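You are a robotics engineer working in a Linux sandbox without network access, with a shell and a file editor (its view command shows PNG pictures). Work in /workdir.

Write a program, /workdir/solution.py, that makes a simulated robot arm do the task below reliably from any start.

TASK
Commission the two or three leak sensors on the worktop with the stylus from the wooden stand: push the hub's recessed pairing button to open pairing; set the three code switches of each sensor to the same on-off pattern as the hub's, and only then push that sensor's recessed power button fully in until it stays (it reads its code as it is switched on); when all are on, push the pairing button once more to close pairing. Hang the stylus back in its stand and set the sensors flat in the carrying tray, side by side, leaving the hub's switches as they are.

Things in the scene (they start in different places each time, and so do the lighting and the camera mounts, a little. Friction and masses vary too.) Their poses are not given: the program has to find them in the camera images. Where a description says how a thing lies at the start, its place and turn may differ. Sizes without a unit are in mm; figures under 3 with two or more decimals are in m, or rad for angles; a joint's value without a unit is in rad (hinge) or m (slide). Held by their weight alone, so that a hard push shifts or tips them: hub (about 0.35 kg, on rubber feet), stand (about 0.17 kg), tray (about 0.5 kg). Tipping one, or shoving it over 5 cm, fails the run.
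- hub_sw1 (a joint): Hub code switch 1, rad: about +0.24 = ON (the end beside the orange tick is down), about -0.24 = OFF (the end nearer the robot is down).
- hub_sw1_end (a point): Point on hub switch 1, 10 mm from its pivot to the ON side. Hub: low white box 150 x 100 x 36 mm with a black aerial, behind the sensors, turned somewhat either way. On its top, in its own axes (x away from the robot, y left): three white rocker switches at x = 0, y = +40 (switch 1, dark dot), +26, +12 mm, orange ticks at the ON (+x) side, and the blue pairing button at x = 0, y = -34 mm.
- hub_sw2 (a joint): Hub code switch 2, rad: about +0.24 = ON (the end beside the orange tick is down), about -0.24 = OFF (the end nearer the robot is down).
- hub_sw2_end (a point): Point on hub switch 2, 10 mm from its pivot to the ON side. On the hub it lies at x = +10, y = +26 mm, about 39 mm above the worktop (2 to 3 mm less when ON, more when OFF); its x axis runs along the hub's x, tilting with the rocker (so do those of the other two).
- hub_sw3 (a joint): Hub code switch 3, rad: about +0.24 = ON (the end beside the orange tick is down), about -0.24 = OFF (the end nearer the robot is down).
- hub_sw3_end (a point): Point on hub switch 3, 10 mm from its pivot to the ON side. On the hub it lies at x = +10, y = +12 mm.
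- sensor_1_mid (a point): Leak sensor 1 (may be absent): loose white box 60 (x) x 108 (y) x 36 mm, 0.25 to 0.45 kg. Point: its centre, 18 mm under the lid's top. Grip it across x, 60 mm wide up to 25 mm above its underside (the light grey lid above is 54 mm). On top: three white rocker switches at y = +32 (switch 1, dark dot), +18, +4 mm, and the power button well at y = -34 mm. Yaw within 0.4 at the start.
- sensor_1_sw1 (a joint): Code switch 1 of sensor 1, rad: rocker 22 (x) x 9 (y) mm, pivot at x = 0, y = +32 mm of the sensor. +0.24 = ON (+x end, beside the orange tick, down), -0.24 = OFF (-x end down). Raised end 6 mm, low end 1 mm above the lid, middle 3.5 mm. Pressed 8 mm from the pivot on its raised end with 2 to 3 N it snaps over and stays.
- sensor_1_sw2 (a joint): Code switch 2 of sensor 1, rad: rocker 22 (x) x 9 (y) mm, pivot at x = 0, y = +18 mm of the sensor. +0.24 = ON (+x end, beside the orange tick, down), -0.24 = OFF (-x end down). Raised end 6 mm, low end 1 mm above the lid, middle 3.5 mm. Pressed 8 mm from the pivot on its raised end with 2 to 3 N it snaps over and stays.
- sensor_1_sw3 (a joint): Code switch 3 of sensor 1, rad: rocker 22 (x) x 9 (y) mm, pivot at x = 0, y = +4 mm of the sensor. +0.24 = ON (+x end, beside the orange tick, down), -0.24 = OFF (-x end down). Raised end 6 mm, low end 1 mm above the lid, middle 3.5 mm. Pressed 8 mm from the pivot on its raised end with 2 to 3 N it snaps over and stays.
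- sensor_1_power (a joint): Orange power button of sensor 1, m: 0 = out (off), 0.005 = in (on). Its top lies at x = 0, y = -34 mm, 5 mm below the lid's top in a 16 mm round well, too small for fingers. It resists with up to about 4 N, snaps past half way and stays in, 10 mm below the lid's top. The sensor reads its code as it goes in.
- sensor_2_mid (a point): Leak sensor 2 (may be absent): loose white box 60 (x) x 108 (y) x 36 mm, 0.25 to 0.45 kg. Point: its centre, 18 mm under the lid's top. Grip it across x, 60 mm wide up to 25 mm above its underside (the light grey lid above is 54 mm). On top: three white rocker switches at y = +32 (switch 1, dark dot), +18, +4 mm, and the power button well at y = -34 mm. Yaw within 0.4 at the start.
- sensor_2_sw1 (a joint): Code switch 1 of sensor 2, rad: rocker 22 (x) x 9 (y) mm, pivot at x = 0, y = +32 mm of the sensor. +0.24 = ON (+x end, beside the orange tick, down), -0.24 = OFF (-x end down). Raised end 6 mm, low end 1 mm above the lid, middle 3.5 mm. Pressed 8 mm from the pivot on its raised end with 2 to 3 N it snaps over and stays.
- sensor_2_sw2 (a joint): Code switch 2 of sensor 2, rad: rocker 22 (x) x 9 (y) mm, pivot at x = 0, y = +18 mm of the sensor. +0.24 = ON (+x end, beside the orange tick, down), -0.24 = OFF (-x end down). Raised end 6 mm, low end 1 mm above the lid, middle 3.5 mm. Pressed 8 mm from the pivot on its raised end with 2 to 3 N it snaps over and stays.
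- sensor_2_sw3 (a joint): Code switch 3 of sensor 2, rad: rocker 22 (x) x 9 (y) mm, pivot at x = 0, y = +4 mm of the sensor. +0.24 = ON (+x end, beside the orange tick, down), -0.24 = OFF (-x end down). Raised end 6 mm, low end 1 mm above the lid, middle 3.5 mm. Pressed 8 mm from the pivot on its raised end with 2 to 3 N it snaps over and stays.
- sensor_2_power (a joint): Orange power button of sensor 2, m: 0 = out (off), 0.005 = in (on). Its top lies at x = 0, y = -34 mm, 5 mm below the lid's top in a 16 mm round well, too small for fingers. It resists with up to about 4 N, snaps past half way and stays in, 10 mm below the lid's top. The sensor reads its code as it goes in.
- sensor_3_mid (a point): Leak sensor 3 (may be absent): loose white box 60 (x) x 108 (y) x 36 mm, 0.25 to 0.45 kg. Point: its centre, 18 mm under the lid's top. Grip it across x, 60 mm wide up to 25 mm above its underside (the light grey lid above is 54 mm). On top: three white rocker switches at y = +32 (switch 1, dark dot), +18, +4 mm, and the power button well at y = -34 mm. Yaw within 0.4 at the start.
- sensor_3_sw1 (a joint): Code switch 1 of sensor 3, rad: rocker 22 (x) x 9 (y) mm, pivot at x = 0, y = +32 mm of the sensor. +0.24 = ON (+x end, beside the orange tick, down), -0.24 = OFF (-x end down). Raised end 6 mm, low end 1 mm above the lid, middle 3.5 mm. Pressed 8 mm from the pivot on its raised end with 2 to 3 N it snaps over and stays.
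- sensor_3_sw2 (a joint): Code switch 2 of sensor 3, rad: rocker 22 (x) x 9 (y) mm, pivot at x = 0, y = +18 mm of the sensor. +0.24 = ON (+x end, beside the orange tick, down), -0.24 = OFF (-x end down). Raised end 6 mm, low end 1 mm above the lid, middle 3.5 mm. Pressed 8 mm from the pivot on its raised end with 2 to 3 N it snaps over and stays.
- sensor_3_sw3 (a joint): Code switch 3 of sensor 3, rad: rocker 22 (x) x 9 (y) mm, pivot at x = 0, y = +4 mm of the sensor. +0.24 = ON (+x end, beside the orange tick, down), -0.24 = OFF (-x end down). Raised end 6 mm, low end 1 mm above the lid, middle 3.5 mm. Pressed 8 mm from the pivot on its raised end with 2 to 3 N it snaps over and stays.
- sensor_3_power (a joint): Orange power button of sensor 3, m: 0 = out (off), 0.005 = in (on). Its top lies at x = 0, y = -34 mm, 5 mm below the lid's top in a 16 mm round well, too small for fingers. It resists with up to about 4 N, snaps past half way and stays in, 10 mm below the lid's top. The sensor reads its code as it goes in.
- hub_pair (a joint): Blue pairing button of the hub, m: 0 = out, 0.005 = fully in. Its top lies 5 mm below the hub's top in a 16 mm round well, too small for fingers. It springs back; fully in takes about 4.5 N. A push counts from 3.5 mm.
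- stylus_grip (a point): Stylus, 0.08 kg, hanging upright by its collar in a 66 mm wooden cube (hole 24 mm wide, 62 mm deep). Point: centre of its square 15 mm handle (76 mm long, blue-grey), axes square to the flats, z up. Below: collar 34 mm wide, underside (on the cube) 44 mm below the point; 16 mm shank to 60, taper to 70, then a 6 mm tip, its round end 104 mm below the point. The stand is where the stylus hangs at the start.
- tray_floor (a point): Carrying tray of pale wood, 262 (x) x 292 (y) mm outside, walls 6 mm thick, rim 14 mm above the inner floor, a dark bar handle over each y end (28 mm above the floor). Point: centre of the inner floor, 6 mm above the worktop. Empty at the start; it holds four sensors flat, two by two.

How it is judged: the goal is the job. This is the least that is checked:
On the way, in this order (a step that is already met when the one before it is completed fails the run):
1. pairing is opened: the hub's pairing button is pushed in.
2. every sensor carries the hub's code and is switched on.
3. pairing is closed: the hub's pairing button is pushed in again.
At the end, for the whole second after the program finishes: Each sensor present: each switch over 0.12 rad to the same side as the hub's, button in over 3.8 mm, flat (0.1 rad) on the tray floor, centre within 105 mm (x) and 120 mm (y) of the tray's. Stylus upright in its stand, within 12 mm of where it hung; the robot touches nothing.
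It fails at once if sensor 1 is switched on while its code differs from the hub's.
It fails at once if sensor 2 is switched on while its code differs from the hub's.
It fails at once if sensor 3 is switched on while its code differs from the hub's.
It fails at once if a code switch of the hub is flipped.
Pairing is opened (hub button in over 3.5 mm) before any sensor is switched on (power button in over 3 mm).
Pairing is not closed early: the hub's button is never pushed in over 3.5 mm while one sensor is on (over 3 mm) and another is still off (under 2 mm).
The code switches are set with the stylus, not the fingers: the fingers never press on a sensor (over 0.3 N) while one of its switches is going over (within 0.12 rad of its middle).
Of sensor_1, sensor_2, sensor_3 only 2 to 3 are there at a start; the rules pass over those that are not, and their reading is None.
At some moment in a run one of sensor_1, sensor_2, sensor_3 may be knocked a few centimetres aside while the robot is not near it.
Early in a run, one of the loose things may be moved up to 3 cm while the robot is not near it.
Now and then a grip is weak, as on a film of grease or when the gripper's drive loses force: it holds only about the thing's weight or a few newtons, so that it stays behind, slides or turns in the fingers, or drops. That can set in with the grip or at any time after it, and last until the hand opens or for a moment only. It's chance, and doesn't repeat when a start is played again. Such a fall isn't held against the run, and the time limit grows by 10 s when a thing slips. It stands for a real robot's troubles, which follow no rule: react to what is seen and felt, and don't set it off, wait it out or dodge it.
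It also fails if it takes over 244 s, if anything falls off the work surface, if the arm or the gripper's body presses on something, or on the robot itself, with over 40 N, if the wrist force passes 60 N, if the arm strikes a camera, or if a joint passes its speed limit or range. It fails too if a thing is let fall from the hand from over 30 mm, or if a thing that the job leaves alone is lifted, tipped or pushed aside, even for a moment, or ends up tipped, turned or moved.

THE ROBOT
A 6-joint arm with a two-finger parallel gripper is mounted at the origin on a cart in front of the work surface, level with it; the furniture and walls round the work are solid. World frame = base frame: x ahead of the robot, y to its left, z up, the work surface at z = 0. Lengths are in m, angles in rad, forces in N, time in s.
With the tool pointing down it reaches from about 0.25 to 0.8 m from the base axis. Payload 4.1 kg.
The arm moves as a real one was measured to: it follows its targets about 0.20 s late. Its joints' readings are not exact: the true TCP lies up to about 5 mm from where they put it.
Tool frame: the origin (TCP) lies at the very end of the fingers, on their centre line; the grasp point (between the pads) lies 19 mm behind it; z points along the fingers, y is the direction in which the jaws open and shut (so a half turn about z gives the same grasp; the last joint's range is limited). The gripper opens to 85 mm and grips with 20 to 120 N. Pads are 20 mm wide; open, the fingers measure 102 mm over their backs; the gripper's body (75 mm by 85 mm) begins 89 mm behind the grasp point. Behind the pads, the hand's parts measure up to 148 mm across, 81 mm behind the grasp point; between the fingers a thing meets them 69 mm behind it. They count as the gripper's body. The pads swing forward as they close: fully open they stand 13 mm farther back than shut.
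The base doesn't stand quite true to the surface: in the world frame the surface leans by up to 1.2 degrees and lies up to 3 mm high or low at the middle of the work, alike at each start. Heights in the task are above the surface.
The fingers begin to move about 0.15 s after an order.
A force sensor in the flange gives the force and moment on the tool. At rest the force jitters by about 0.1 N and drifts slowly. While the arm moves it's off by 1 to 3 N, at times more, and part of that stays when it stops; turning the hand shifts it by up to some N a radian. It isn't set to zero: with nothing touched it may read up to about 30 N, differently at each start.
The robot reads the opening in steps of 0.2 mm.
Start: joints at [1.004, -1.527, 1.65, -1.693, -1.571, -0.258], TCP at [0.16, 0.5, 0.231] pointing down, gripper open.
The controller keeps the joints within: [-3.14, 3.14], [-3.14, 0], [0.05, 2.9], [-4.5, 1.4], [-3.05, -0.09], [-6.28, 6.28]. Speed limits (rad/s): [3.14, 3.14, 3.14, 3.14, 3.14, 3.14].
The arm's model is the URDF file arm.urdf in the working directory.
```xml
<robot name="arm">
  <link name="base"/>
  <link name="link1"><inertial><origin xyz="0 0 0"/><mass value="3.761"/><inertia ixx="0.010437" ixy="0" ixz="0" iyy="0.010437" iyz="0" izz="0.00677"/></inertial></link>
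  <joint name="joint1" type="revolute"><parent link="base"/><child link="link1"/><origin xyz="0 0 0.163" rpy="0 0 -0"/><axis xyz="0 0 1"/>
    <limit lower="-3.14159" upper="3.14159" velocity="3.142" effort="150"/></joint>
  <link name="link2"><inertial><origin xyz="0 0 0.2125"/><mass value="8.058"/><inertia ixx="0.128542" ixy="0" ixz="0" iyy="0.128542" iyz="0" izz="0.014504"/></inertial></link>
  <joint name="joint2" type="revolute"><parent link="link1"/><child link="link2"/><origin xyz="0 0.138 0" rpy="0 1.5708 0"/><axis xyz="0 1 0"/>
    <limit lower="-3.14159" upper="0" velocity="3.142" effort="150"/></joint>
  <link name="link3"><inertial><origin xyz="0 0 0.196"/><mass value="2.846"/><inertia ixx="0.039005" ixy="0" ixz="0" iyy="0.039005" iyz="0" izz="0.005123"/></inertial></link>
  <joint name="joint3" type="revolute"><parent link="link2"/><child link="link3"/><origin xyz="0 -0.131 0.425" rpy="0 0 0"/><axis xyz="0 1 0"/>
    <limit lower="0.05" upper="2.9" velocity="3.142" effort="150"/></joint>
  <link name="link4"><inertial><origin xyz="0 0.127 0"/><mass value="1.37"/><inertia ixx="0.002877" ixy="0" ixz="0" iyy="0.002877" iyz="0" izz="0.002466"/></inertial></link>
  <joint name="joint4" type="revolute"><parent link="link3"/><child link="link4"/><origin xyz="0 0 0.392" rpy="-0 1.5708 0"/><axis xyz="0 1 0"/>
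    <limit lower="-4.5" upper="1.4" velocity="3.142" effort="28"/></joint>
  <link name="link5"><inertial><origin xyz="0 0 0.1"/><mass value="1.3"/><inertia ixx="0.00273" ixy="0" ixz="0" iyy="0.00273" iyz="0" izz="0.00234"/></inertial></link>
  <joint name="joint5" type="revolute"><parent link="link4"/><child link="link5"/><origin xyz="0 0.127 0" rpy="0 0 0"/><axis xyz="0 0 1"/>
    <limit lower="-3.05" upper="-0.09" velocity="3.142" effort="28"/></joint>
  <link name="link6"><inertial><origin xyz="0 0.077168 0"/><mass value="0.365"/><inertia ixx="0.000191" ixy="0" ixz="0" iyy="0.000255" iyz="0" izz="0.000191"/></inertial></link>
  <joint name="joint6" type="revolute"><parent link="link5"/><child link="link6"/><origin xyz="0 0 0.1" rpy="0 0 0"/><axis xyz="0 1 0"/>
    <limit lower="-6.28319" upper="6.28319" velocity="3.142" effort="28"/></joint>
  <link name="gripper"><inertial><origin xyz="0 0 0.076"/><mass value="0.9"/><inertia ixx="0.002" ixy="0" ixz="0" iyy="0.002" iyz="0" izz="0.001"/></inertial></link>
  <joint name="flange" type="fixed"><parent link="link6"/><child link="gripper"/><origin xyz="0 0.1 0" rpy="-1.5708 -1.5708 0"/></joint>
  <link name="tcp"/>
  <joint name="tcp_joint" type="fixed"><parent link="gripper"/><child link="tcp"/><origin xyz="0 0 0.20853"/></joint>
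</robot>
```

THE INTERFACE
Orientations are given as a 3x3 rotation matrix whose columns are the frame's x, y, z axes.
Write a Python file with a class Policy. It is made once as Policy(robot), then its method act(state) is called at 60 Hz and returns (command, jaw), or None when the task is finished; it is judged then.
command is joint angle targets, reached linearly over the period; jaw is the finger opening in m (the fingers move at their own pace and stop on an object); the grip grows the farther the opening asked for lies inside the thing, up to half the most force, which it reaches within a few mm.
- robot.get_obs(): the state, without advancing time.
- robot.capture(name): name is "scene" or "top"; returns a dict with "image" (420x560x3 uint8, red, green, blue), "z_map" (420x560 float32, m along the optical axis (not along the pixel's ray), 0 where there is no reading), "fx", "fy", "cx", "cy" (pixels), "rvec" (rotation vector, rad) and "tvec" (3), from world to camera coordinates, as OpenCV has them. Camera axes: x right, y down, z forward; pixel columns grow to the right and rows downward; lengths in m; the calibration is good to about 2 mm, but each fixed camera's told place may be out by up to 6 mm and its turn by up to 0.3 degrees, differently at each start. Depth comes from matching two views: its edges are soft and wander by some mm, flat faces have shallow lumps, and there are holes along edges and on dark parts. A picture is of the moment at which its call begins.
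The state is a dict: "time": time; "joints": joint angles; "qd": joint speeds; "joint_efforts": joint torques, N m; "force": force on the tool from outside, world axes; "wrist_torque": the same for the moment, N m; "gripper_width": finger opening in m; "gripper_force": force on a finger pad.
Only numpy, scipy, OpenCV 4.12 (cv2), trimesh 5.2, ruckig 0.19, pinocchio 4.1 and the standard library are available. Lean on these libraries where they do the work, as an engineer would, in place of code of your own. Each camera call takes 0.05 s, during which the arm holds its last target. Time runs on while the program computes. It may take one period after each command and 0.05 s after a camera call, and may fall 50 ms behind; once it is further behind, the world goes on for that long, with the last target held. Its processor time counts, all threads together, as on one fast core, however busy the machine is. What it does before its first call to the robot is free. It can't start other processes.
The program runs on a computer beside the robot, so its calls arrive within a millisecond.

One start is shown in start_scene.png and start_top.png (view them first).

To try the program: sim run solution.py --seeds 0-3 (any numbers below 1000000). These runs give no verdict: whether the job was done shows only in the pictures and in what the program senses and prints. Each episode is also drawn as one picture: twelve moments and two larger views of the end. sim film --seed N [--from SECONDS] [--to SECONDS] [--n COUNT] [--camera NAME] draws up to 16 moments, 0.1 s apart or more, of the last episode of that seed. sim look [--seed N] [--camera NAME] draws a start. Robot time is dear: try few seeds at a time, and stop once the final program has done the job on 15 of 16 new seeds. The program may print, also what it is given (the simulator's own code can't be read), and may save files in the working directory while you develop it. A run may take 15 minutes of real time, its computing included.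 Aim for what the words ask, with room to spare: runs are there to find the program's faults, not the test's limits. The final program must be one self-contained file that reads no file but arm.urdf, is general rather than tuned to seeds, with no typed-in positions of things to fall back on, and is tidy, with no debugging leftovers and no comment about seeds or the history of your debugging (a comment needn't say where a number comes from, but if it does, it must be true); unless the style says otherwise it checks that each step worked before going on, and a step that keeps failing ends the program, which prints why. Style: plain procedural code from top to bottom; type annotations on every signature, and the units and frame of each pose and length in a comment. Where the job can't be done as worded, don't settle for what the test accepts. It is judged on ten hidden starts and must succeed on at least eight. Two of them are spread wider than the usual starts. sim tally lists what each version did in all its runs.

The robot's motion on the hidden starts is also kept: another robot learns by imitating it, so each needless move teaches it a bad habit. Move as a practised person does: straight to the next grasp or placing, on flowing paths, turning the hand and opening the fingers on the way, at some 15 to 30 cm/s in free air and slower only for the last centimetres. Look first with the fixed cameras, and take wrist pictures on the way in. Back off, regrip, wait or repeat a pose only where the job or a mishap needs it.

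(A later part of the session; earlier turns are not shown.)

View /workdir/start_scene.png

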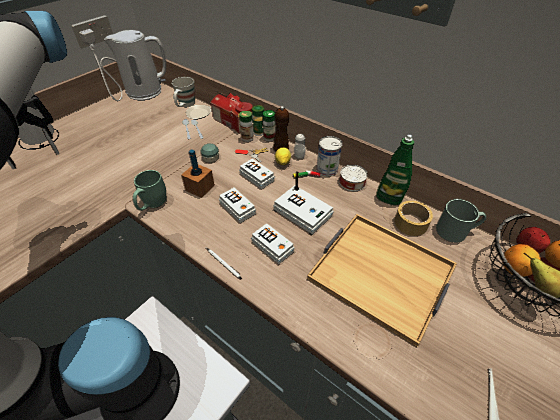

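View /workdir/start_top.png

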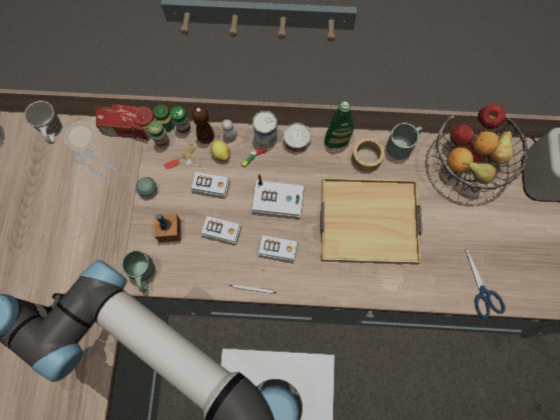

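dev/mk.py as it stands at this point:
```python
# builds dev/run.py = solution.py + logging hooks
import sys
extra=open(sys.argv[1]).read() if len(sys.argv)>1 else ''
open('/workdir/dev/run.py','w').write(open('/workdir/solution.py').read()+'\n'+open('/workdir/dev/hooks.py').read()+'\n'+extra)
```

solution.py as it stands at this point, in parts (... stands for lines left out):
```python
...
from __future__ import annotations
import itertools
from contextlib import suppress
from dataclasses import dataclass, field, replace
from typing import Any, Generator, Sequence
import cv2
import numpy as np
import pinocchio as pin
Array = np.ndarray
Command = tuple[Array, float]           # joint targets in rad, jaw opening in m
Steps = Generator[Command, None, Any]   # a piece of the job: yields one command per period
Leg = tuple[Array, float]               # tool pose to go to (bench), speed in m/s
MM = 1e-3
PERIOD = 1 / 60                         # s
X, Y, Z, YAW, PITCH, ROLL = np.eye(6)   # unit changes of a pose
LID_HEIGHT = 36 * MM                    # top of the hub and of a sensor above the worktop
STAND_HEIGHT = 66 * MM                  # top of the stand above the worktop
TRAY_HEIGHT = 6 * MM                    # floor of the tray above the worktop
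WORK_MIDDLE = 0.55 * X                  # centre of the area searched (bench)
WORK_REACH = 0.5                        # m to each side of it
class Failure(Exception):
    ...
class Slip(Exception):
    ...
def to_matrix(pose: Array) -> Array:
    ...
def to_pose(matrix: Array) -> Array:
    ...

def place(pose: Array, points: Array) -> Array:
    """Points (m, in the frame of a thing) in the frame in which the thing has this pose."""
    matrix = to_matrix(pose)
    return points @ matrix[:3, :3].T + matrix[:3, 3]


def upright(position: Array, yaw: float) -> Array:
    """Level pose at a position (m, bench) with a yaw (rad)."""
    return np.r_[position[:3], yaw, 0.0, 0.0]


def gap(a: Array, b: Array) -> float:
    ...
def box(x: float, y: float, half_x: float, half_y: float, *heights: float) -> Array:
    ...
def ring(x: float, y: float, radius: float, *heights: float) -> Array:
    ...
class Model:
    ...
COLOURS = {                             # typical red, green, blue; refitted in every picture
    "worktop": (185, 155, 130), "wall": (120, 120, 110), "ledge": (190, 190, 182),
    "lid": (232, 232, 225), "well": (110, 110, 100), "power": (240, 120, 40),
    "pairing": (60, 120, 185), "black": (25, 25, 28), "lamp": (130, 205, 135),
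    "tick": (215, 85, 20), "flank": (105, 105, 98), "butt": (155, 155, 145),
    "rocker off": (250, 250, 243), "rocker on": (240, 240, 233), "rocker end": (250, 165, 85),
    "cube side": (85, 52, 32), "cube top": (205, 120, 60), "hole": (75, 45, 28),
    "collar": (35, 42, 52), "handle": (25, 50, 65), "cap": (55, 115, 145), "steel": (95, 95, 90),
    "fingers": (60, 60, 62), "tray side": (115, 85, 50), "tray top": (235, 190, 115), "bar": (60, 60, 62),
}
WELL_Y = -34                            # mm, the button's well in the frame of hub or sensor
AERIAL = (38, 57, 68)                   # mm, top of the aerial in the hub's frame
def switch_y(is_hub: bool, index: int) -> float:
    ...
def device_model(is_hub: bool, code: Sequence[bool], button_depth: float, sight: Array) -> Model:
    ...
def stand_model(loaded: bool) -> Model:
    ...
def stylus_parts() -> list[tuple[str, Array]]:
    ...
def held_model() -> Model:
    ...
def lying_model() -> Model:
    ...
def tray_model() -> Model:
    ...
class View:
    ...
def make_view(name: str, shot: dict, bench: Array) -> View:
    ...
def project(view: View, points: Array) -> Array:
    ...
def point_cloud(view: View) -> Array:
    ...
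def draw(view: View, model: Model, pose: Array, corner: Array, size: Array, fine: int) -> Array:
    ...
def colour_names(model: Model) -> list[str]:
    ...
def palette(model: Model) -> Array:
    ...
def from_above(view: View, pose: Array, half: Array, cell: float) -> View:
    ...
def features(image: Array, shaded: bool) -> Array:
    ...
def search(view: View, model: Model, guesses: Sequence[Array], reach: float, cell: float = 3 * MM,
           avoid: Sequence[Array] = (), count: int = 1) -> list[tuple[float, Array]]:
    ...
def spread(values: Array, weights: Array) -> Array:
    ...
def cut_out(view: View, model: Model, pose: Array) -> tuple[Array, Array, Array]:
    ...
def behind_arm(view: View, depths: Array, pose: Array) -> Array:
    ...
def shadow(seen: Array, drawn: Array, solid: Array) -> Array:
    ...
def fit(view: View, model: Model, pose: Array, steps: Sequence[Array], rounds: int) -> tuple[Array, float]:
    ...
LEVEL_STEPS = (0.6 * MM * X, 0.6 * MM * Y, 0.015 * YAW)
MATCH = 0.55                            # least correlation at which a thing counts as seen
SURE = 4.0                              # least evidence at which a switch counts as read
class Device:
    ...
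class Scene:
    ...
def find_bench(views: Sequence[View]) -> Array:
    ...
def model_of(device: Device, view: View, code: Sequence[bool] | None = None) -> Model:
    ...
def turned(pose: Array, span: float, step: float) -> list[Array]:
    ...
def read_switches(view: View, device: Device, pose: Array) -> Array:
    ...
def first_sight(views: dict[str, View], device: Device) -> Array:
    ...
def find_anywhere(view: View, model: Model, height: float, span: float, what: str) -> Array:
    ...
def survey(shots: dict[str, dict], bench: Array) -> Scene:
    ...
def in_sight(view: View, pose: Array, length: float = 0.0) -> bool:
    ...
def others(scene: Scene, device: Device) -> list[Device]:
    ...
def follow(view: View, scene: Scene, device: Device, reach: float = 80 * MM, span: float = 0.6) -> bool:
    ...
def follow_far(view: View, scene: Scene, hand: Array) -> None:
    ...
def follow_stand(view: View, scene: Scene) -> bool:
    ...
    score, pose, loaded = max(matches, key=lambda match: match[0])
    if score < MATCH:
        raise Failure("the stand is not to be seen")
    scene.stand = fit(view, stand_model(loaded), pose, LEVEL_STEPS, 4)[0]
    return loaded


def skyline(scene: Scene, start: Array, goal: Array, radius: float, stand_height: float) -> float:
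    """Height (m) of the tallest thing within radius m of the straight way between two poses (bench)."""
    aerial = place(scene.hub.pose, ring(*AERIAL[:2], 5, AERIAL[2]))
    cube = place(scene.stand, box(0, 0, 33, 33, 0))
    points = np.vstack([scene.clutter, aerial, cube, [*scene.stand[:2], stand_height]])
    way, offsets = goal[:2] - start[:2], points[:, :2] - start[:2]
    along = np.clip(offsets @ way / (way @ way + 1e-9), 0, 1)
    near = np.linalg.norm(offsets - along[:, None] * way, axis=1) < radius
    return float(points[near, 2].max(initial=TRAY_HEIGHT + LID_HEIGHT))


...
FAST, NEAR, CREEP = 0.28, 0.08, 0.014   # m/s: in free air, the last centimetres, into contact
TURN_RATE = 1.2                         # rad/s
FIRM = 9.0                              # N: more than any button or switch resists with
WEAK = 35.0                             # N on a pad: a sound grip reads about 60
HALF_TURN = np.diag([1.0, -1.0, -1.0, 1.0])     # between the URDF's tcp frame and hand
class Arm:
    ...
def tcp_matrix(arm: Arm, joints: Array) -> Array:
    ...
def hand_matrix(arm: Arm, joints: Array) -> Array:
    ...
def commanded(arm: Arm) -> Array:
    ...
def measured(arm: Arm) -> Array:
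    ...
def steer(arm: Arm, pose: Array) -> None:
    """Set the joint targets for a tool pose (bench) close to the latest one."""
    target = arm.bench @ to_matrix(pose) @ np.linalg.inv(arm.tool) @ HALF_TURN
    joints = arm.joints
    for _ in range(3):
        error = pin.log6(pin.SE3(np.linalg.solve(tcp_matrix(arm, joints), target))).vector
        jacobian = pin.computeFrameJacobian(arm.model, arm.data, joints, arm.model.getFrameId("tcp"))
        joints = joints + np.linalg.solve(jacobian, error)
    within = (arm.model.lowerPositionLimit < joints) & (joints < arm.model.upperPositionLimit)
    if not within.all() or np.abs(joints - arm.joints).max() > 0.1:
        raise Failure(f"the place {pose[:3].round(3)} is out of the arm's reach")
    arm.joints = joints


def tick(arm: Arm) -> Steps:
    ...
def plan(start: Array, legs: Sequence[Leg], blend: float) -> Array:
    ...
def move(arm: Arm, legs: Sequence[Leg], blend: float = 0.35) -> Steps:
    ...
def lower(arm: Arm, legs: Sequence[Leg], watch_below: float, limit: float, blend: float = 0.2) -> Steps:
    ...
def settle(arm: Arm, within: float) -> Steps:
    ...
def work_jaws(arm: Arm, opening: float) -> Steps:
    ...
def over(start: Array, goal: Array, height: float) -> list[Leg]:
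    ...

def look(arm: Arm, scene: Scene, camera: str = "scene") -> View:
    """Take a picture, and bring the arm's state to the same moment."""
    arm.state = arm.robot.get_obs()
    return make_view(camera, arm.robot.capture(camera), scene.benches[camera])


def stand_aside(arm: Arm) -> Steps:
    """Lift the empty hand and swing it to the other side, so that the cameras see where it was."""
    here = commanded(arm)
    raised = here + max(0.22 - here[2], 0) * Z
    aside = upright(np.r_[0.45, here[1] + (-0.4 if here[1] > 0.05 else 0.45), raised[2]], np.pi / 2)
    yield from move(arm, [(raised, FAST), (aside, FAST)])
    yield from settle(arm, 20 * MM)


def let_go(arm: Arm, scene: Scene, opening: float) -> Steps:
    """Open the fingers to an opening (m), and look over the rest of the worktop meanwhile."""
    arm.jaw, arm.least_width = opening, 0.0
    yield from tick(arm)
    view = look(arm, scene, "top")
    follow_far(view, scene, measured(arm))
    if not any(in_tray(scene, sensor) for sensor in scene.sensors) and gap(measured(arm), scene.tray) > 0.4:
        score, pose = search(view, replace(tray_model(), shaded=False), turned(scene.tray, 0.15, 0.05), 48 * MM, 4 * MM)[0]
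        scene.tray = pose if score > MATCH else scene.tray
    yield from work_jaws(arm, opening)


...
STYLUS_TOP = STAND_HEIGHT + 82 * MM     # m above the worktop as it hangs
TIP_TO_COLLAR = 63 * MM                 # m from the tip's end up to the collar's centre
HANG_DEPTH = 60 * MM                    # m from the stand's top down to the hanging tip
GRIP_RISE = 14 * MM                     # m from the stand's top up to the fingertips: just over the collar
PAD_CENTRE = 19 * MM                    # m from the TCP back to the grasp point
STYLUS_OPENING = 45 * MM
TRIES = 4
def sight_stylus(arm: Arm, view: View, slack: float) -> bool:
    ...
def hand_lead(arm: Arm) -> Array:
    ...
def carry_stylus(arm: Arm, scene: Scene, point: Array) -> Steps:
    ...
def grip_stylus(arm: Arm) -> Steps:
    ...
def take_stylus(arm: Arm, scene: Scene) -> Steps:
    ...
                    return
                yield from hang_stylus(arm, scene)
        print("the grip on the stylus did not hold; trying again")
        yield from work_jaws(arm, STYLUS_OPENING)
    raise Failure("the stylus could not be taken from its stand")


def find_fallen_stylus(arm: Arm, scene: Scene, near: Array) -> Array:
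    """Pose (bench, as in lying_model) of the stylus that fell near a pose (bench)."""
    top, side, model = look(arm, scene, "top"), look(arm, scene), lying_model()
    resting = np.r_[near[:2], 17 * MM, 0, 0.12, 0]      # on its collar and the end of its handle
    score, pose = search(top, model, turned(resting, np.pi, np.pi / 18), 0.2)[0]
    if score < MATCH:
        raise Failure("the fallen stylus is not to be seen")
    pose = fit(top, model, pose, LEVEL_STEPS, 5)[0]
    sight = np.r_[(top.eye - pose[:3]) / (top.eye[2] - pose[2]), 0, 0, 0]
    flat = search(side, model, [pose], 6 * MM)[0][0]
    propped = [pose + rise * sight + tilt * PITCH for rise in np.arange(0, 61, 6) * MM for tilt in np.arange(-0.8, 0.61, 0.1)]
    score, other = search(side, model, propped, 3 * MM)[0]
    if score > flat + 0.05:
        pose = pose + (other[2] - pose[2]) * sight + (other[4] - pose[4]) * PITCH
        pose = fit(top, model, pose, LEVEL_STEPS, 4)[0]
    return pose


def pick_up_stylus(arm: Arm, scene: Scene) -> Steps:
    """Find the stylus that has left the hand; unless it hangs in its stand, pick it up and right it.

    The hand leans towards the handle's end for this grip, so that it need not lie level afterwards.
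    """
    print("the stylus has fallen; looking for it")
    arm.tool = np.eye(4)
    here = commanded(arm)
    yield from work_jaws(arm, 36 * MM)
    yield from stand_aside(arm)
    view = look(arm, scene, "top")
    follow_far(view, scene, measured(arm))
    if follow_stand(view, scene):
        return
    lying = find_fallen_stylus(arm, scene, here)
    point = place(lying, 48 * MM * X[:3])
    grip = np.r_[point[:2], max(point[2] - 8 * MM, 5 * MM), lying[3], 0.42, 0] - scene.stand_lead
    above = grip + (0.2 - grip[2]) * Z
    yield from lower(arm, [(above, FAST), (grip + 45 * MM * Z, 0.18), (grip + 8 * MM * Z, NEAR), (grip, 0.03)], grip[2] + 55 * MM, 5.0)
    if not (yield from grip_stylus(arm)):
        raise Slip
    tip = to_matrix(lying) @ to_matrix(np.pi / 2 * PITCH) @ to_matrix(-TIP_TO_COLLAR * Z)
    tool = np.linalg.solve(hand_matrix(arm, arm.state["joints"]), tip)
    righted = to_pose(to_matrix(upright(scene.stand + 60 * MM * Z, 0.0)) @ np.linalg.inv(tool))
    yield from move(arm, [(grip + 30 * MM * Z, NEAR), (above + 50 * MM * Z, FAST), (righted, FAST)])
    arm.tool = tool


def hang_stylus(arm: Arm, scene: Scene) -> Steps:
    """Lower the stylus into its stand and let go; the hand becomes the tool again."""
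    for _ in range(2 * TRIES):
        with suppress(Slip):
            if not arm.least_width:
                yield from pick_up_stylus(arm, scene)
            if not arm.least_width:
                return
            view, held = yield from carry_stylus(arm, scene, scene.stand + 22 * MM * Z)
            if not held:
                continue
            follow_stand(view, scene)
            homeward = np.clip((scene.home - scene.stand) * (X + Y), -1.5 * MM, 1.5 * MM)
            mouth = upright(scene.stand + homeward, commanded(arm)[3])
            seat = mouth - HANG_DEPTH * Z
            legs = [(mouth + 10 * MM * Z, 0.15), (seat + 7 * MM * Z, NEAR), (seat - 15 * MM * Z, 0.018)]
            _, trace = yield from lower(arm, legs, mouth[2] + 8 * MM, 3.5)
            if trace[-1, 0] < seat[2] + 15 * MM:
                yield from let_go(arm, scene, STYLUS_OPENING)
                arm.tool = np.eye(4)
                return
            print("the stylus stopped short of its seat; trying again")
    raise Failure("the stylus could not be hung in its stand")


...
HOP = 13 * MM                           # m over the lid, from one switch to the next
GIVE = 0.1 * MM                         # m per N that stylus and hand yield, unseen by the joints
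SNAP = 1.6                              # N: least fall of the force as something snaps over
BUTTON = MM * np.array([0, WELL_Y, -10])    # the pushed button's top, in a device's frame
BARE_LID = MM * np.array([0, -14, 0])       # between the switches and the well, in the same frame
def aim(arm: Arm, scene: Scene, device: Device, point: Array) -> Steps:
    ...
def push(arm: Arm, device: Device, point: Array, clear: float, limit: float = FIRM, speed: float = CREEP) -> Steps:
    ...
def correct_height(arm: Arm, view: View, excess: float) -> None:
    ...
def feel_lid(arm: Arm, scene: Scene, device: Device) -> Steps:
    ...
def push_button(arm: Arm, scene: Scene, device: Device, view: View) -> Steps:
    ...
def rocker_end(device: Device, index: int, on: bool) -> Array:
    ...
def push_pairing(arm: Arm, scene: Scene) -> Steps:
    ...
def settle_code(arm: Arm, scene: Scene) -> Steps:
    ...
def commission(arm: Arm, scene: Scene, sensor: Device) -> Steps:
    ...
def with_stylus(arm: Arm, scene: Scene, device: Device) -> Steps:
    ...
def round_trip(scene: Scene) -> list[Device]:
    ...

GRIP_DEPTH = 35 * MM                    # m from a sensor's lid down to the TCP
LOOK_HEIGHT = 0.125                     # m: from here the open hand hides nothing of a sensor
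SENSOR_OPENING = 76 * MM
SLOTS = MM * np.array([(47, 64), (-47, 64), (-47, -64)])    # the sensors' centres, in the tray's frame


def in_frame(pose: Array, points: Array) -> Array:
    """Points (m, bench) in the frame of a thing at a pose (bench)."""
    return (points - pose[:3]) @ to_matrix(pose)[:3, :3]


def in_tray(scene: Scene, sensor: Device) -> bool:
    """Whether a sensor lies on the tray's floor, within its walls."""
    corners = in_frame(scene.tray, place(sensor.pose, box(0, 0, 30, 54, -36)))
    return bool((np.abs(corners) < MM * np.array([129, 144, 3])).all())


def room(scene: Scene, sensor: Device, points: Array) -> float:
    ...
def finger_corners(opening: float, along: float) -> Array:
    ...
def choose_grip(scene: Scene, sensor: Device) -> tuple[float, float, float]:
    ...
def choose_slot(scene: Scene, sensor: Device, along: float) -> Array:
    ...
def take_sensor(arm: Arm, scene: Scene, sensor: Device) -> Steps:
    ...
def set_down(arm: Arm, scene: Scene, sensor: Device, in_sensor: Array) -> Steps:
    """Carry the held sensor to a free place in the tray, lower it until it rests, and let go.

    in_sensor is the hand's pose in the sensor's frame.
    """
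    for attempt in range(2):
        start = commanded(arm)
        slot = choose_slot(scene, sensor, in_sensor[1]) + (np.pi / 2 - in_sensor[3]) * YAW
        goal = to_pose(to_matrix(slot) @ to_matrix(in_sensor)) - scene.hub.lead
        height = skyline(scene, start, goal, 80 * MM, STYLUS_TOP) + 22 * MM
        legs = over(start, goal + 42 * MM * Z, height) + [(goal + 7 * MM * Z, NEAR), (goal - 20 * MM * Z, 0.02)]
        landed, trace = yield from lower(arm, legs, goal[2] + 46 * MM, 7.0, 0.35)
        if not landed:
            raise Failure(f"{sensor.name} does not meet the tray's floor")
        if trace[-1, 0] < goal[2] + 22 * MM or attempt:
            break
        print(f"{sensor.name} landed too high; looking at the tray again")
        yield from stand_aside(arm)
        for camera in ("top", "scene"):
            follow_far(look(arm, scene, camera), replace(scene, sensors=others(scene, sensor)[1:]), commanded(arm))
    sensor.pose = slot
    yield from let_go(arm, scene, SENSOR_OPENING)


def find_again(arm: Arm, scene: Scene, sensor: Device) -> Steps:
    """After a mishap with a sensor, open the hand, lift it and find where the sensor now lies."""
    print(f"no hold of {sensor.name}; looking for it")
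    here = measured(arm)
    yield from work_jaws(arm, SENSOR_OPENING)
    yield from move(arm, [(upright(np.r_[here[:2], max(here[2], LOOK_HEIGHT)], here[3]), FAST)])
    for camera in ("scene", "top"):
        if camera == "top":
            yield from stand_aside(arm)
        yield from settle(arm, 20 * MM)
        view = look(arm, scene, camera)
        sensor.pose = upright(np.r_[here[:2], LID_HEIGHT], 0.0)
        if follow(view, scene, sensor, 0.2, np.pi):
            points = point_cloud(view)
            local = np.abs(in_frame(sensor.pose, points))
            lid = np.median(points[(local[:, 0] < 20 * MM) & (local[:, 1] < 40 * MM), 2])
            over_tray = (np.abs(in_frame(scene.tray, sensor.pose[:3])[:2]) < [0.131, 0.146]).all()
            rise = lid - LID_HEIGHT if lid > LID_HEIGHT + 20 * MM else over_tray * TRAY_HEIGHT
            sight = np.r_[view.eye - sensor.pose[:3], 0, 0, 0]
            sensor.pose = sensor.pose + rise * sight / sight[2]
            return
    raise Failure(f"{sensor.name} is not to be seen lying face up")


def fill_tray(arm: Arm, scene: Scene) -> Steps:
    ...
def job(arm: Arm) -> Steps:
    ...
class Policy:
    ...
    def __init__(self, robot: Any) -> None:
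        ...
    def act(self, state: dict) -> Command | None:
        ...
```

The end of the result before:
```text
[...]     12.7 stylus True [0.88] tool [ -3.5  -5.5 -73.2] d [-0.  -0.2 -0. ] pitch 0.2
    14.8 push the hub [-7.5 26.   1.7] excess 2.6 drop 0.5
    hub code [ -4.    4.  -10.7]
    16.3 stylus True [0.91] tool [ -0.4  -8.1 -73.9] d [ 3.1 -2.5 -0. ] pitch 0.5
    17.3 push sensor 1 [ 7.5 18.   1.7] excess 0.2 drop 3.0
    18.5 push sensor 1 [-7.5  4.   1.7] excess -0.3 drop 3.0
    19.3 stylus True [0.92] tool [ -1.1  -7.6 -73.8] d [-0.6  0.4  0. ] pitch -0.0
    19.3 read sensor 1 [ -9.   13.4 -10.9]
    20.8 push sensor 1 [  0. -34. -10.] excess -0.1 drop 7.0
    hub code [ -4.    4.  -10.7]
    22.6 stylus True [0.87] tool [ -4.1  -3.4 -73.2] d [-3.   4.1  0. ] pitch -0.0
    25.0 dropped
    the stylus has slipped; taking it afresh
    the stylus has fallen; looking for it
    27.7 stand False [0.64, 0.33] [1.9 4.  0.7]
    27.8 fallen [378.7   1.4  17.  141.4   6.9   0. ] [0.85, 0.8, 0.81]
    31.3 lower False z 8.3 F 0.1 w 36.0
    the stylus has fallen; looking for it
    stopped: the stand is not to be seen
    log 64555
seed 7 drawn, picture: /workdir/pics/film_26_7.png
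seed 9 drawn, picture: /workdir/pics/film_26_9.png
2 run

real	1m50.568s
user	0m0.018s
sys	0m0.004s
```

```bash
cd /workdir; sim film --seed 7 --from 24 --to 31.1 --n 12 --camera top; cp pics/part_*_7.png pics/c.png 2>/dev/null; sim film --seed 9 --from 27 --to 36 --n 16; ls -t pics | head -4; python - <<'E'
import pickle,numpy as np
np.set_printoptions(precision=2,suppress=True,linewidth=250)
G=pickle.load(open('data/r64555.pkl','rb'))
for s,_,j in G['states'][::8]:
    if 27.5<s['time']<34: print(round(s['time'],2),round(s['gripper_width']*1e3,1),round(s['gripper_force'],1),s['force'],s['joints'],j)
E
```

View /workdir/pics/film_26_7.png

View /workdir/pics/film_26_9.png

```text
picture: /workdir/pics/part_1_7.png
picture: /workdir/pics/part_2_9.png
part_2_9.png
c.png
part_1_7.png
film_26_9.png
27.52 36.0 0.0 [-5.44 -3.51 -6.24] [ 0.48 -1.39  1.51 -1.69 -1.61 -1.14] 0.036000000000000004
27.65 36.0 0.0 [-4.65 -2.1  -6.91] [ 0.51 -1.34  1.45 -1.68 -1.59 -1.08] 0.036000000000000004
28.12 36.0 0.0 [-5.05 -3.23 -7.32] [ 0.53 -1.3   1.4  -1.67 -1.56 -1.04] 0.036000000000000004
28.26 36.0 0.0 [-4.15 -1.4  -7.49] [ 0.52 -1.31  1.41 -1.67 -1.57 -1.06] 0.036000000000000004
28.39 36.0 0.0 [-4.09 -0.93 -7.13] [ 0.51 -1.34  1.46 -1.67 -1.59 -1.12] 0.036000000000000004
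28.52 36.0 0.0 [-4.27 -2.6  -7.7 ] [ 0.49 -1.4   1.52 -1.67 -1.62 -1.21] 0.036000000000000004
28.66 36.0 0.0 [-4.83 -1.93 -7.29] [ 0.46 -1.46  1.6  -1.68 -1.66 -1.32] 0.036000000000000004
28.79 36.0 0.0 [-4.38 -1.72 -6.18] [ 0.43 -1.53  1.68 -1.71 -1.7  -1.43] 0.036000000000000004
28.93 36.0 0.0 [-6.6  -3.88 -7.69] [ 0.39 -1.6   1.77 -1.73 -1.74 -1.55] 0.036000000000000004
29.06 36.0 0.0 [-5.4  -1.45 -6.45] [ 0.35 -1.68  1.86 -1.77 -1.77 -1.67] 0.036000000000000004
29.19 36.0 0.0 [-4.63 -1.35 -6.71] [ 0.3  -1.76  1.95 -1.81 -1.81 -1.81] 0.036000000000000004
29.32 36.0 0.0 [-5.92 -2.21 -8.18] [ 0.25 -1.85  2.04 -1.86 -1.83 -1.95] 0.036000000000000004
29.46 36.0 0.0 [-3.96 -1.86 -6.08] [ 0.17 -1.95  2.13 -1.92 -1.84 -2.12] 0.036000000000000004
29.59 36.0 0.0 [-4.9  -3.02 -6.55] [ 0.07 -2.05  2.22 -1.97 -1.83 -2.31] 0.036000000000000004
29.73 36.0 0.0 [-7.66 -2.53 -5.63] [-0.05 -2.16  2.3  -2.03 -1.81 -2.5 ] 0.036000000000000004
29.86 36.0 0.0 [-6.82 -2.62 -6.16] [-0.11 -2.2   2.37 -2.09 -1.79 -2.6 ] 0.036000000000000004
29.99 36.0 0.0 [-5.41 -0.3  -5.99] [-0.12 -2.2   2.43 -2.16 -1.78 -2.63] 0.036000000000000004
30.12 36.0 0.0 [-6.01 -0.95 -6.61] [-0.13 -2.18  2.49 -2.24 -1.78 -2.63] 0.036000000000000004
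30.26 36.0 0.0 [-4.72 -1.12 -6.21] [-0.13 -2.15  2.54 -2.33 -1.78 -2.64] 0.036000000000000004
30.39 36.0 0.0 [-4.39 -2.43 -6.99] [-0.13 -2.1   2.6  -2.42 -1.78 -2.64] 0.036000000000000004
30.52 36.0 0.0 [-6.2  -1.72 -6.78] [-0.13 -2.04  2.64 -2.53 -1.78 -2.64] 0.036000000000000004
30.66 36.0 0.0 [-5.05 -0.86 -7.58] [-0.13 -1.99  2.68 -2.61 -1.78 -2.64] 0.036000000000000004
30.79 36.0 0.0 [-5.19 -1.2  -5.72] [-0.13 -1.95  2.7  -2.68 -1.78 -2.64] 0.036000000000000004
30.93 36.0 0.0 [-4.77 -1.69 -6.63] [-0.13 -1.9   2.72 -2.75 -1.78 -2.64] 0.036000000000000004
31.06 36.0 0.0 [-5.49 -0.72 -6.96] [-0.13 -1.86  2.74 -2.8  -1.78 -2.63] 0.036000000000000004
31.19 36.0 0.0 [-6.22 -0.96 -6.46] [-0.13 -1.83  2.75 -2.84 -1.78 -2.63] 0.036000000000000004
31.32 36.0 2.7 [-6.7  -0.63 -0.93] [-0.13 -1.82  2.75 -2.87 -1.78 -2.63] 0.006
31.46 32.6 9.1 [-8.85 -5.63 13.5 ] [-0.13 -1.81  2.76 -2.88 -1.78 -2.63] 0.006
31.59 13.0 39.0 [-11.19  -8.36  22.71] [-0.13 -1.81  2.75 -2.88 -1.78 -2.63] 0.006
31.73 10.5 72.8 [-12.32  -4.67  25.8 ] [-0.13 -1.81  2.76 -2.88 -1.78 -2.63] 0.036000000000000004
31.86 14.2 24.0 [-8.25 -6.64 16.77] [-0.13 -1.81  2.76 -2.88 -1.78 -2.63] 0.036000000000000004
31.99 33.8 2.4 [-4.94 -0.24 -1.49] [-0.13 -1.81  2.76 -2.88 -1.78 -2.63] 0.036000000000000004
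32.12 36.0 2.6 [-4.99  0.16 -1.03] [-0.13 -1.81  2.76 -2.88 -1.78 -2.63] 0.036000000000000004
32.26 36.0 0.0 [-5.97 -1.22 -8.5 ] [-0.13 -1.82  2.75 -2.86 -1.78 -2.63] 0.036000000000000004
32.39 36.0 0.0 [-6.01 -1.26 -8.26] [-0.13 -1.89  2.73 -2.76 -1.78 -2.63] 0.036000000000000004
32.52 36.0 0.0 [-7.47 -0.33 -8.45] [-0.13 -2.    2.67 -2.6  -1.78 -2.64] 0.036000000000000004
32.66 36.0 0.0 [-5.6  -1.54 -8.28] [-0.13 -2.09  2.6  -2.44 -1.78 -2.64] 0.036000000000000004
32.79 36.0 0.0 [-3.87 -2.16 -7.93] [-0.13 -2.16  2.52 -2.29 -1.78 -2.64] 0.036000000000000004
32.92 36.0 0.0 [-5.72 -2.11 -8.21] [-0.13 -2.2   2.44 -2.17 -1.78 -2.64] 0.036000000000000004
33.06 36.0 0.0 [-5.61 -2.08 -6.67] [-0.11 -2.2   2.35 -2.06 -1.79 -2.6 ] 0.036000000000000004
33.19 36.0 0.0 [-4.58 -3.46 -7.57] [-0.03 -2.15  2.27 -1.99 -1.82 -2.48] 0.036000000000000004
33.33 36.0 0.0 [-5.32 -2.56 -5.43] [ 0.08 -2.06  2.19 -1.93 -1.84 -2.31] 0.036000000000000004
33.46 36.0 0.0 [-6.39 -2.4  -7.62] [ 0.18 -1.96  2.11 -1.88 -1.85 -2.13] 0.036000000000000004
33.59 36.0 0.0 [-6.02 -0.46 -8.76] [ 0.26 -1.87  2.02 -1.84 -1.84 -1.97] 0.036000000000000004
33.73 36.0 0.0 [-4.45 -2.54 -5.71] [ 0.32 -1.78  1.94 -1.79 -1.82 -1.83] 0.036000000000000004
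33.86 36.0 0.0 [-4.74 -2.55 -4.2 ] [ 0.38 -1.7   1.85 -1.75 -1.8  -1.7 ] 0.036000000000000004
33.99 36.0 0.0 [-5.45 -2.69 -6.73] [ 0.42 -1.62  1.77 -1.72 -1.76 -1.58] 0.036000000000000004
```

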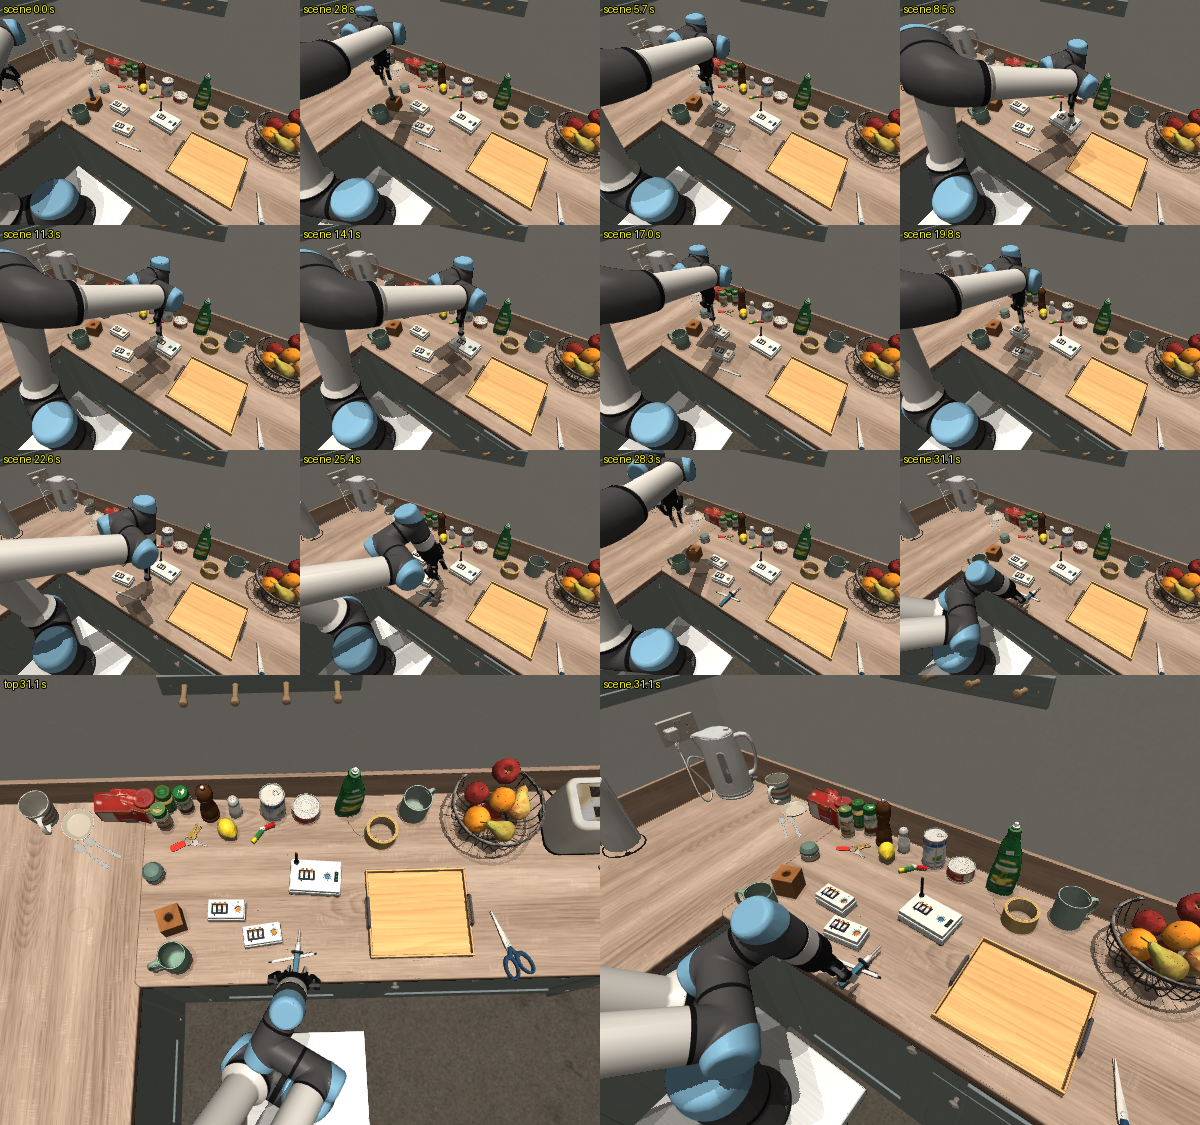

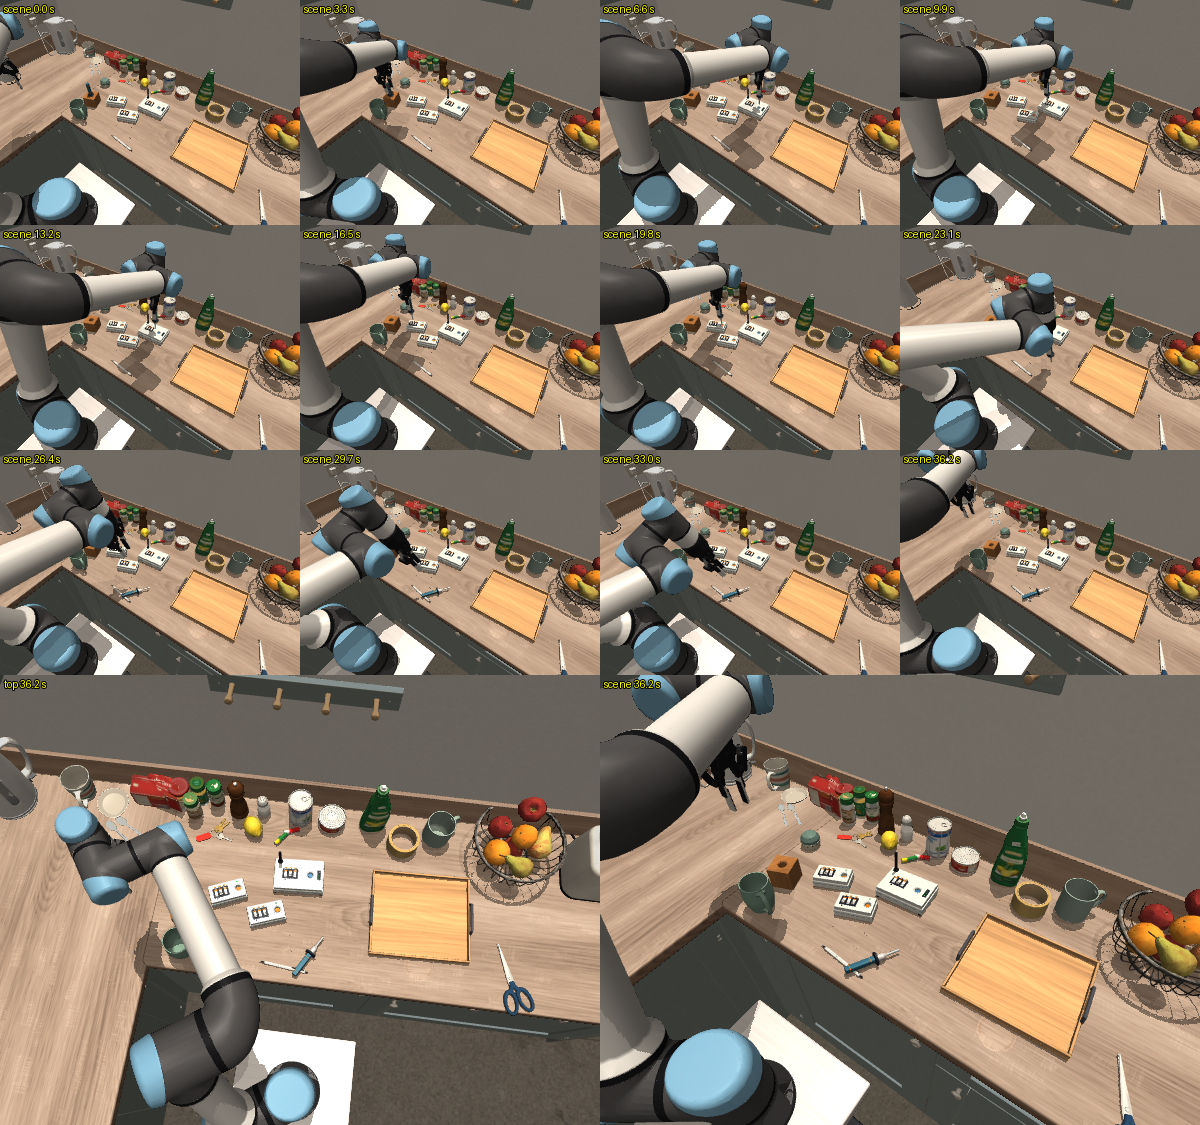

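```bash
cd /workdir; python - <<'E'
s=open('solution.py').read()
def rep(a,b):
    global s
    assert s.count(a)==1,(s.count(a),a); s=s.replace(a,b)
def between(a,b,new):
    global s
    i=s.index(a); j=s.index(b,i); s=s[:i]+new+s[j:]
between("def find_fallen_stylus(","def hang_stylus(",'''def find_fallen_stylus(arm: Arm, scene: Scene, near: Array) -> Array:
    """Pose (bench, as in lying_model) of the stylus that fell near a pose (bench)."""
    top, side, model = look(arm, scene, "top"), look(arm, scene), lying_model()
    height = 17 * MM + TRAY_HEIGHT * over_tray(scene, near)
    resting = np.r_[near[:2], height, 0, 0.12, 0]       # on its collar and the end of its handle
    score, pose = search(top, model, turned(resting, np.pi, np.pi / 18), 0.2)[0]
    if score < MATCH:
        raise Failure("the fallen stylus is not to be seen")
    pose = fit(top, model, pose, LEVEL_STEPS, 5)[0]
    # Seen from the side, it may turn out to be propped up on something.
    sight = np.r_[(top.eye - pose[:3]) / (top.eye[2] - pose[2]), 0, 0, 0]
    propped = [pose + rise * sight + tilt * PITCH
               for rise in np.arange(0, 61, 6) * MM for tilt in np.arange(-0.8, 0.61, 0.1)]
    score, other = search(side, model, propped, 3 * MM)[0]
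    if in_sight(side, pose) and score > max(MATCH, search(side, model, [pose], 6 * MM)[0][0] + 0.05):
        pose = pose + (other[2] - pose[2]) * sight + (other[4] - pose[4]) * PITCH
        pose = fit(top, model, pose, LEVEL_STEPS, 4)[0]
    return pose


def pick_up_stylus(arm: Arm, scene: Scene) -> Steps:
    """Find the stylus that has left the hand; unless it hangs in its stand, pick it up and right it.

    The hand leans towards the handle's end for this grip, so that it need not lie level afterwards.
    Where the wrist has no room for that, the stylus is first laid in the empty tray.
    """
    print("the stylus has left the hand; looking for it")
    arm.tool = np.eye(4)
    near = measured(arm)
    for _ in range(TRIES):
        yield from work_jaws(arm, 36 * MM)
        yield from stand_aside(arm, near)
        if follow_stand(look(arm, scene, "scene" if measured(arm)[1] > 0 else "top"), scene):
            return
        near = lying = find_fallen_stylus(arm, scene, near)
        wrist = place(upright(lying, lying[3]), 0.17 * X[:3])
        lean = 0.42 if 0.42 < np.linalg.norm(wrist[:2]) < 0.78 and wrist[0] < 0.7 else 0.0
        point = place(lying, 45 * MM * X[:3])
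        grip = np.r_[point[:2], point[2] - (3 if lean else 6) * MM, lying[3], lean, 0] - scene.stand_lead
        above = grip + (0.22 - grip[2]) * Z
        legs = [(above, FAST), (grip + 50 * MM * Z, 0.18), (grip + 10 * MM * Z, NEAR), (grip, 0.02)]
        touched, _ = yield from lower(arm, legs, grip[2] + 55 * MM, 4.0)
        if touched:
            yield from move(arm, [(commanded(arm) + 3 * MM * Z, NEAR)], 0.15)
        if not (yield from grip_stylus(arm)):
            continue
        tip = to_matrix(lying) @ to_matrix(np.pi / 2 * PITCH) @ to_matrix(-TIP_TO_COLLAR * Z)
        tool = np.linalg.solve(hand_matrix(arm, arm.state["joints"]), tip)
        if lean:
            righted = to_pose(to_matrix(upright(scene.stand + 60 * MM * Z, 0.0)) @ np.linalg.inv(tool))
            yield from move(arm, [(grip + 30 * MM * Z, NEAR), (above, FAST), (righted, FAST)])
            arm.tool = tool
            return
        near = upright(scene.tray, np.pi / 2)
        legs = over(commanded(arm), near + 45 * MM * Z, 0.2) + [(near + 15 * MM * Z, NEAR), (near, 0.02)]
        yield from lower(arm, legs, near[2] + 50 * MM, 4.0)
    raise Failure("the fallen stylus could not be picked up")


''')
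between("def stand_aside(","def let_go(",'''def stand_aside(arm: Arm, spot: Array) -> Steps:
    """Lift the hand and swing it well away from a spot (bench), so that the cameras see that."""
    here = commanded(arm)
    raised = here + max(0.22 - here[2], 0) * Z
    aside = upright(np.r_[0.45, spot[1] + (-0.45 if spot[1] > 0.05 else 0.45), raised[2]], np.pi / 2)
    yield from move(arm, [(raised, FAST), (aside, FAST)])
    yield from settle(arm, 10 * MM)


''')
rep('''        yield from stand_aside(arm)
        for camera''','''        yield from stand_aside(arm, slot)
        for camera''')
rep('''            yield from stand_aside(arm)
''','''            yield from stand_aside(arm, here)
''')
rep('''            over_tray = (np.abs(in_frame(scene.tray, sensor.pose[:3])[:2]) < [0.131, 0.146]).all()
''','')
rep("else over_tray * TRAY_HEIGHT","else TRAY_HEIGHT * over_tray(scene, sensor.pose)")
# geometry helpers move up to where they are first needed
i=s.index("def in_frame("); j=s.index("def room(")
block=s[i:j]; s=s[:i]+s[j:]
k=block.index("def in_tray(")
rep("def upright(",block[:k]+"def upright(")
rep("def skyline(",'''def over_tray(scene: Scene, pose: Array) -> bool:
    """Whether a pose (bench) lies above the tray."""
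    return bool((np.abs(in_frame(scene.tray, pose[:3])[:2]) < MM * np.array([131, 146])).all())


'''+block[k:]+"def skyline(")
# the hand's yaw is kept continuous, and within the last joint's range
rep("np.abs(joints - arm.joints).max() > 0.1","np.abs(joints - arm.joints).max() > 3.0 * PERIOD")
open('solution.py','w').write(s)
E
cat > dev/x_drop.py <<'E'
# dev test: lay the stylus down on the worktop (or let it slide and swing) and recover
_sc=settle_code; _n=[0]
def settle_code(arm,scene):
    yield from _sc(arm,scene); _n[0]+=1
    c=[np.array([x,y,0.]) for x in np.arange(.5,.6,.02) for y in np.arange(0,.3,.02)]
    p=max(c,key=lambda p:min(gap(p,d.pose)-.04*d.is_hub for d in [scene.hub,*scene.sensors]+[Device('',0,scene.stand,0)]))
    rng=np.random.default_rng(int(scene.stand[0]*1e5))
    if _n[0]==1:
        yield from carry_stylus(arm,scene,p+[0,0,.06]); y=commanded(arm)[3]
        yield from move(arm,[(upright(p+[0,0,.02],y),.1)]); yield from settle(arm,.002)
        yield from work_jaws(arm,.0175)
        for _ in range(25): yield from tick(arm)
        yield from move(arm,[(upright(p+to_matrix(y*YAW)[:3,0]*.006+[0,0,.02],y),.1)])
        yield from work_jaws(arm,.006); arm.least_width=.01; print(_t(),'slid')
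    if _n[0]==3:
        yield from carry_stylus(arm,scene,p+[0,0,.06]); a=rng.uniform(-.3,.3,2)
        yield from move(arm,[(np.r_[p[:2],.006,commanded(arm)[3],a[0]+np.sign(a[0])*.2,a[1]],.1)]); yield from settle(arm,.002)
        yield from work_jaws(arm,.085); yield from move(arm,[(commanded(arm)+.07*Z,.2)]); print(_t(),'dropped'); raise Slip
_ff=find_fallen_stylus
def find_fallen_stylus(*a):
    r=_ff(*a); print(_t(),'fallen',_pm(r),_last['all']); return r
E
python dev/mk.py dev/x_drop.py; time sim run dev/run.py --seeds 7,1 > out.txt; cat out.txt
```

```text
seed 7: ran (47.81 s, 1.88 s of it while the program computed)
  peaks (forces smoothed over 0.04 s; joint_speed as a share of its limit): {'wrist_N': 12.88, 'joint_speed': 0.53}
  printed:
    cam half diff [-3.3 -0.9] stand [466.8 373.8  66.   18.5] [1.3 0.2] tray [ 478. -332.    6.   -0.]
    the hub [587.1 -40.4  36.   -5. ] [ -9.8  10.2 -10.9]
    sensor 1 [531.2 235.3  36.   -1.4] [ 11.7 -10.9 -14.5]
    sensor 2 [419.  115.5  36.    7.3] [ 12.6 -12.6  13.5]
    2.7 stand True [0.51, 0.85] [-0.4 -0.4  3. ]
    5.0 stylus True [0.89] tool [  1.   -4.1 -74.3] d [ 1.2 -2.9 -0. ] pitch -0.5
    7.3 stylus True [0.8] tool [ -0.1  -1.6 -74.3] d [-1.1  2.5  0. ] pitch -0.2
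    8.9 push the hub [  0. -34. -10.] excess -1.4 drop 1.1
    10.3 stylus True [0.88] tool [ -0.5  -2.1 -73.4] d [-0.2 -1.8 -0. ] pitch 0.3
    12.4 slid
    the stylus has slipped; taking it afresh
    the stylus has left the hand; looking for it
    15.3 stand False [0.83, 0.4] [-2.4 -0.  -3. ]
    15.4 fallen [617.9 113.   17.  -61.7   6.9   0. ] [0.86, 0.13]
    20.0 lower False z 10.5 F -0.3 w 36.0
    24.0 stand False [0.79, 0.39] [0.  0.1 0.7]
    24.1 fallen [614.9 112.6  17.  -62.    6.9   0. ] [0.85, 0.14]
    28.5 lower True z 15.0 F 5.8 w 36.0
    32.7 stand False [0.81, 0.39] [-0.1 -0.  -1.1]
    32.8 fallen [592.3 100.2  17.  -61.2   6.9   0. ] [0.84, 0.12]
    37.3 lower False z 10.6 F -0.7 w 36.0
    41.4 stand False [0.77, 0.39] [0.1 0.1 1. ]
    41.5 fallen [585.8  98.2  17.  -57.8   6.9   0. ] [0.83, 0.09]
    46.0 lower False z 10.7 F 3.4 w 36.0
    stopped: the fallen stylus could not be picked up
    log 35953
seed 1: ran (45.19 s, 1.91 s of it while the program computed)
  peaks (forces smoothed over 0.04 s; joint_speed as a share of its limit): {'wrist_N': 50.39, 'joint_speed': 0.26}
  printed:
    cam half diff [ 3.4 -3.5] stand [507.1 405.7  66.  -10.1] [0.1 0.6] tray [ 532. -308.    6.   -0.]
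    the hub [556.9 -45.1  36.  -17.5] [12.7  7.7 11. ]
    sensor 1 [633.6 202.1  36.  -15.8] [ 12.3 -16.  -18.7]
    sensor 2 [463.5 249.2  36.   18.7] [-11.9 -11.5  11.9]
    2.8 stand True [0.53, 0.91] [-0.   0.  -0.1]
    5.1 stylus True [0.85] tool [  1.1  -1.  -74.3] d [ 0.7 -1.2 -0. ] pitch 0.3
    7.5 stylus True [0.78] tool [ -2.5  -0.9 -74.3] d [-3.6  0.1  0. ] pitch -0.2
    9.1 push the hub [  0. -34. -10.] excess -1.2 drop 0.8
    10.5 stylus True [0.9] tool [ -1.7  -1.1 -73.6] d [ 1.3 -0.9 -0. ] pitch -0.5
    12.7 slid
    the stylus has slipped; taking it afresh
    the stylus has left the hand; looking for it
    15.5 stand False [0.85, 0.42] [-0.1 -1.8  0.2]
    15.6 fallen [567.9 172.1  17.   77.8   6.9   0. ] [0.79, -0.02]
    19.9 lower False z 10.5 F -0.4 w 36.0
    23.6 stand False [0.89, 0.43] [ 0.1  0.2 -0. ]
    23.8 fallen [566.2 171.8  17.   77.8   6.9   0. ] [0.8, -0.08]
    27.9 lower False z 10.6 F -0.0 w 36.0
    31.6 stand False [0.89, 0.43] [-0. -0. -0.]
    31.7 fallen [566.8 171.4  17.   80.5   6.9   0. ] [0.82, -0.1]
    35.8 lower False z 10.6 F 0.3 w 36.0
    39.5 stand False [0.89, 0.43] [0. 0. 0.]
    39.6 fallen [559.4 174.7  17.   78.9   6.9   0. ] [0.84, -0.09]
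    43.2 lower True z 34.5 F 25.6 w 36.0
    stopped: the fallen stylus could not be picked up
    log 91243
seed 1 drawn, picture: /workdir/pics/film_28_1.png
seed 7 drawn, picture: /workdir/pics/film_28_7.png
2 run

real	2m21.546s
user	0m0.025s
sys	0m0.015s
```

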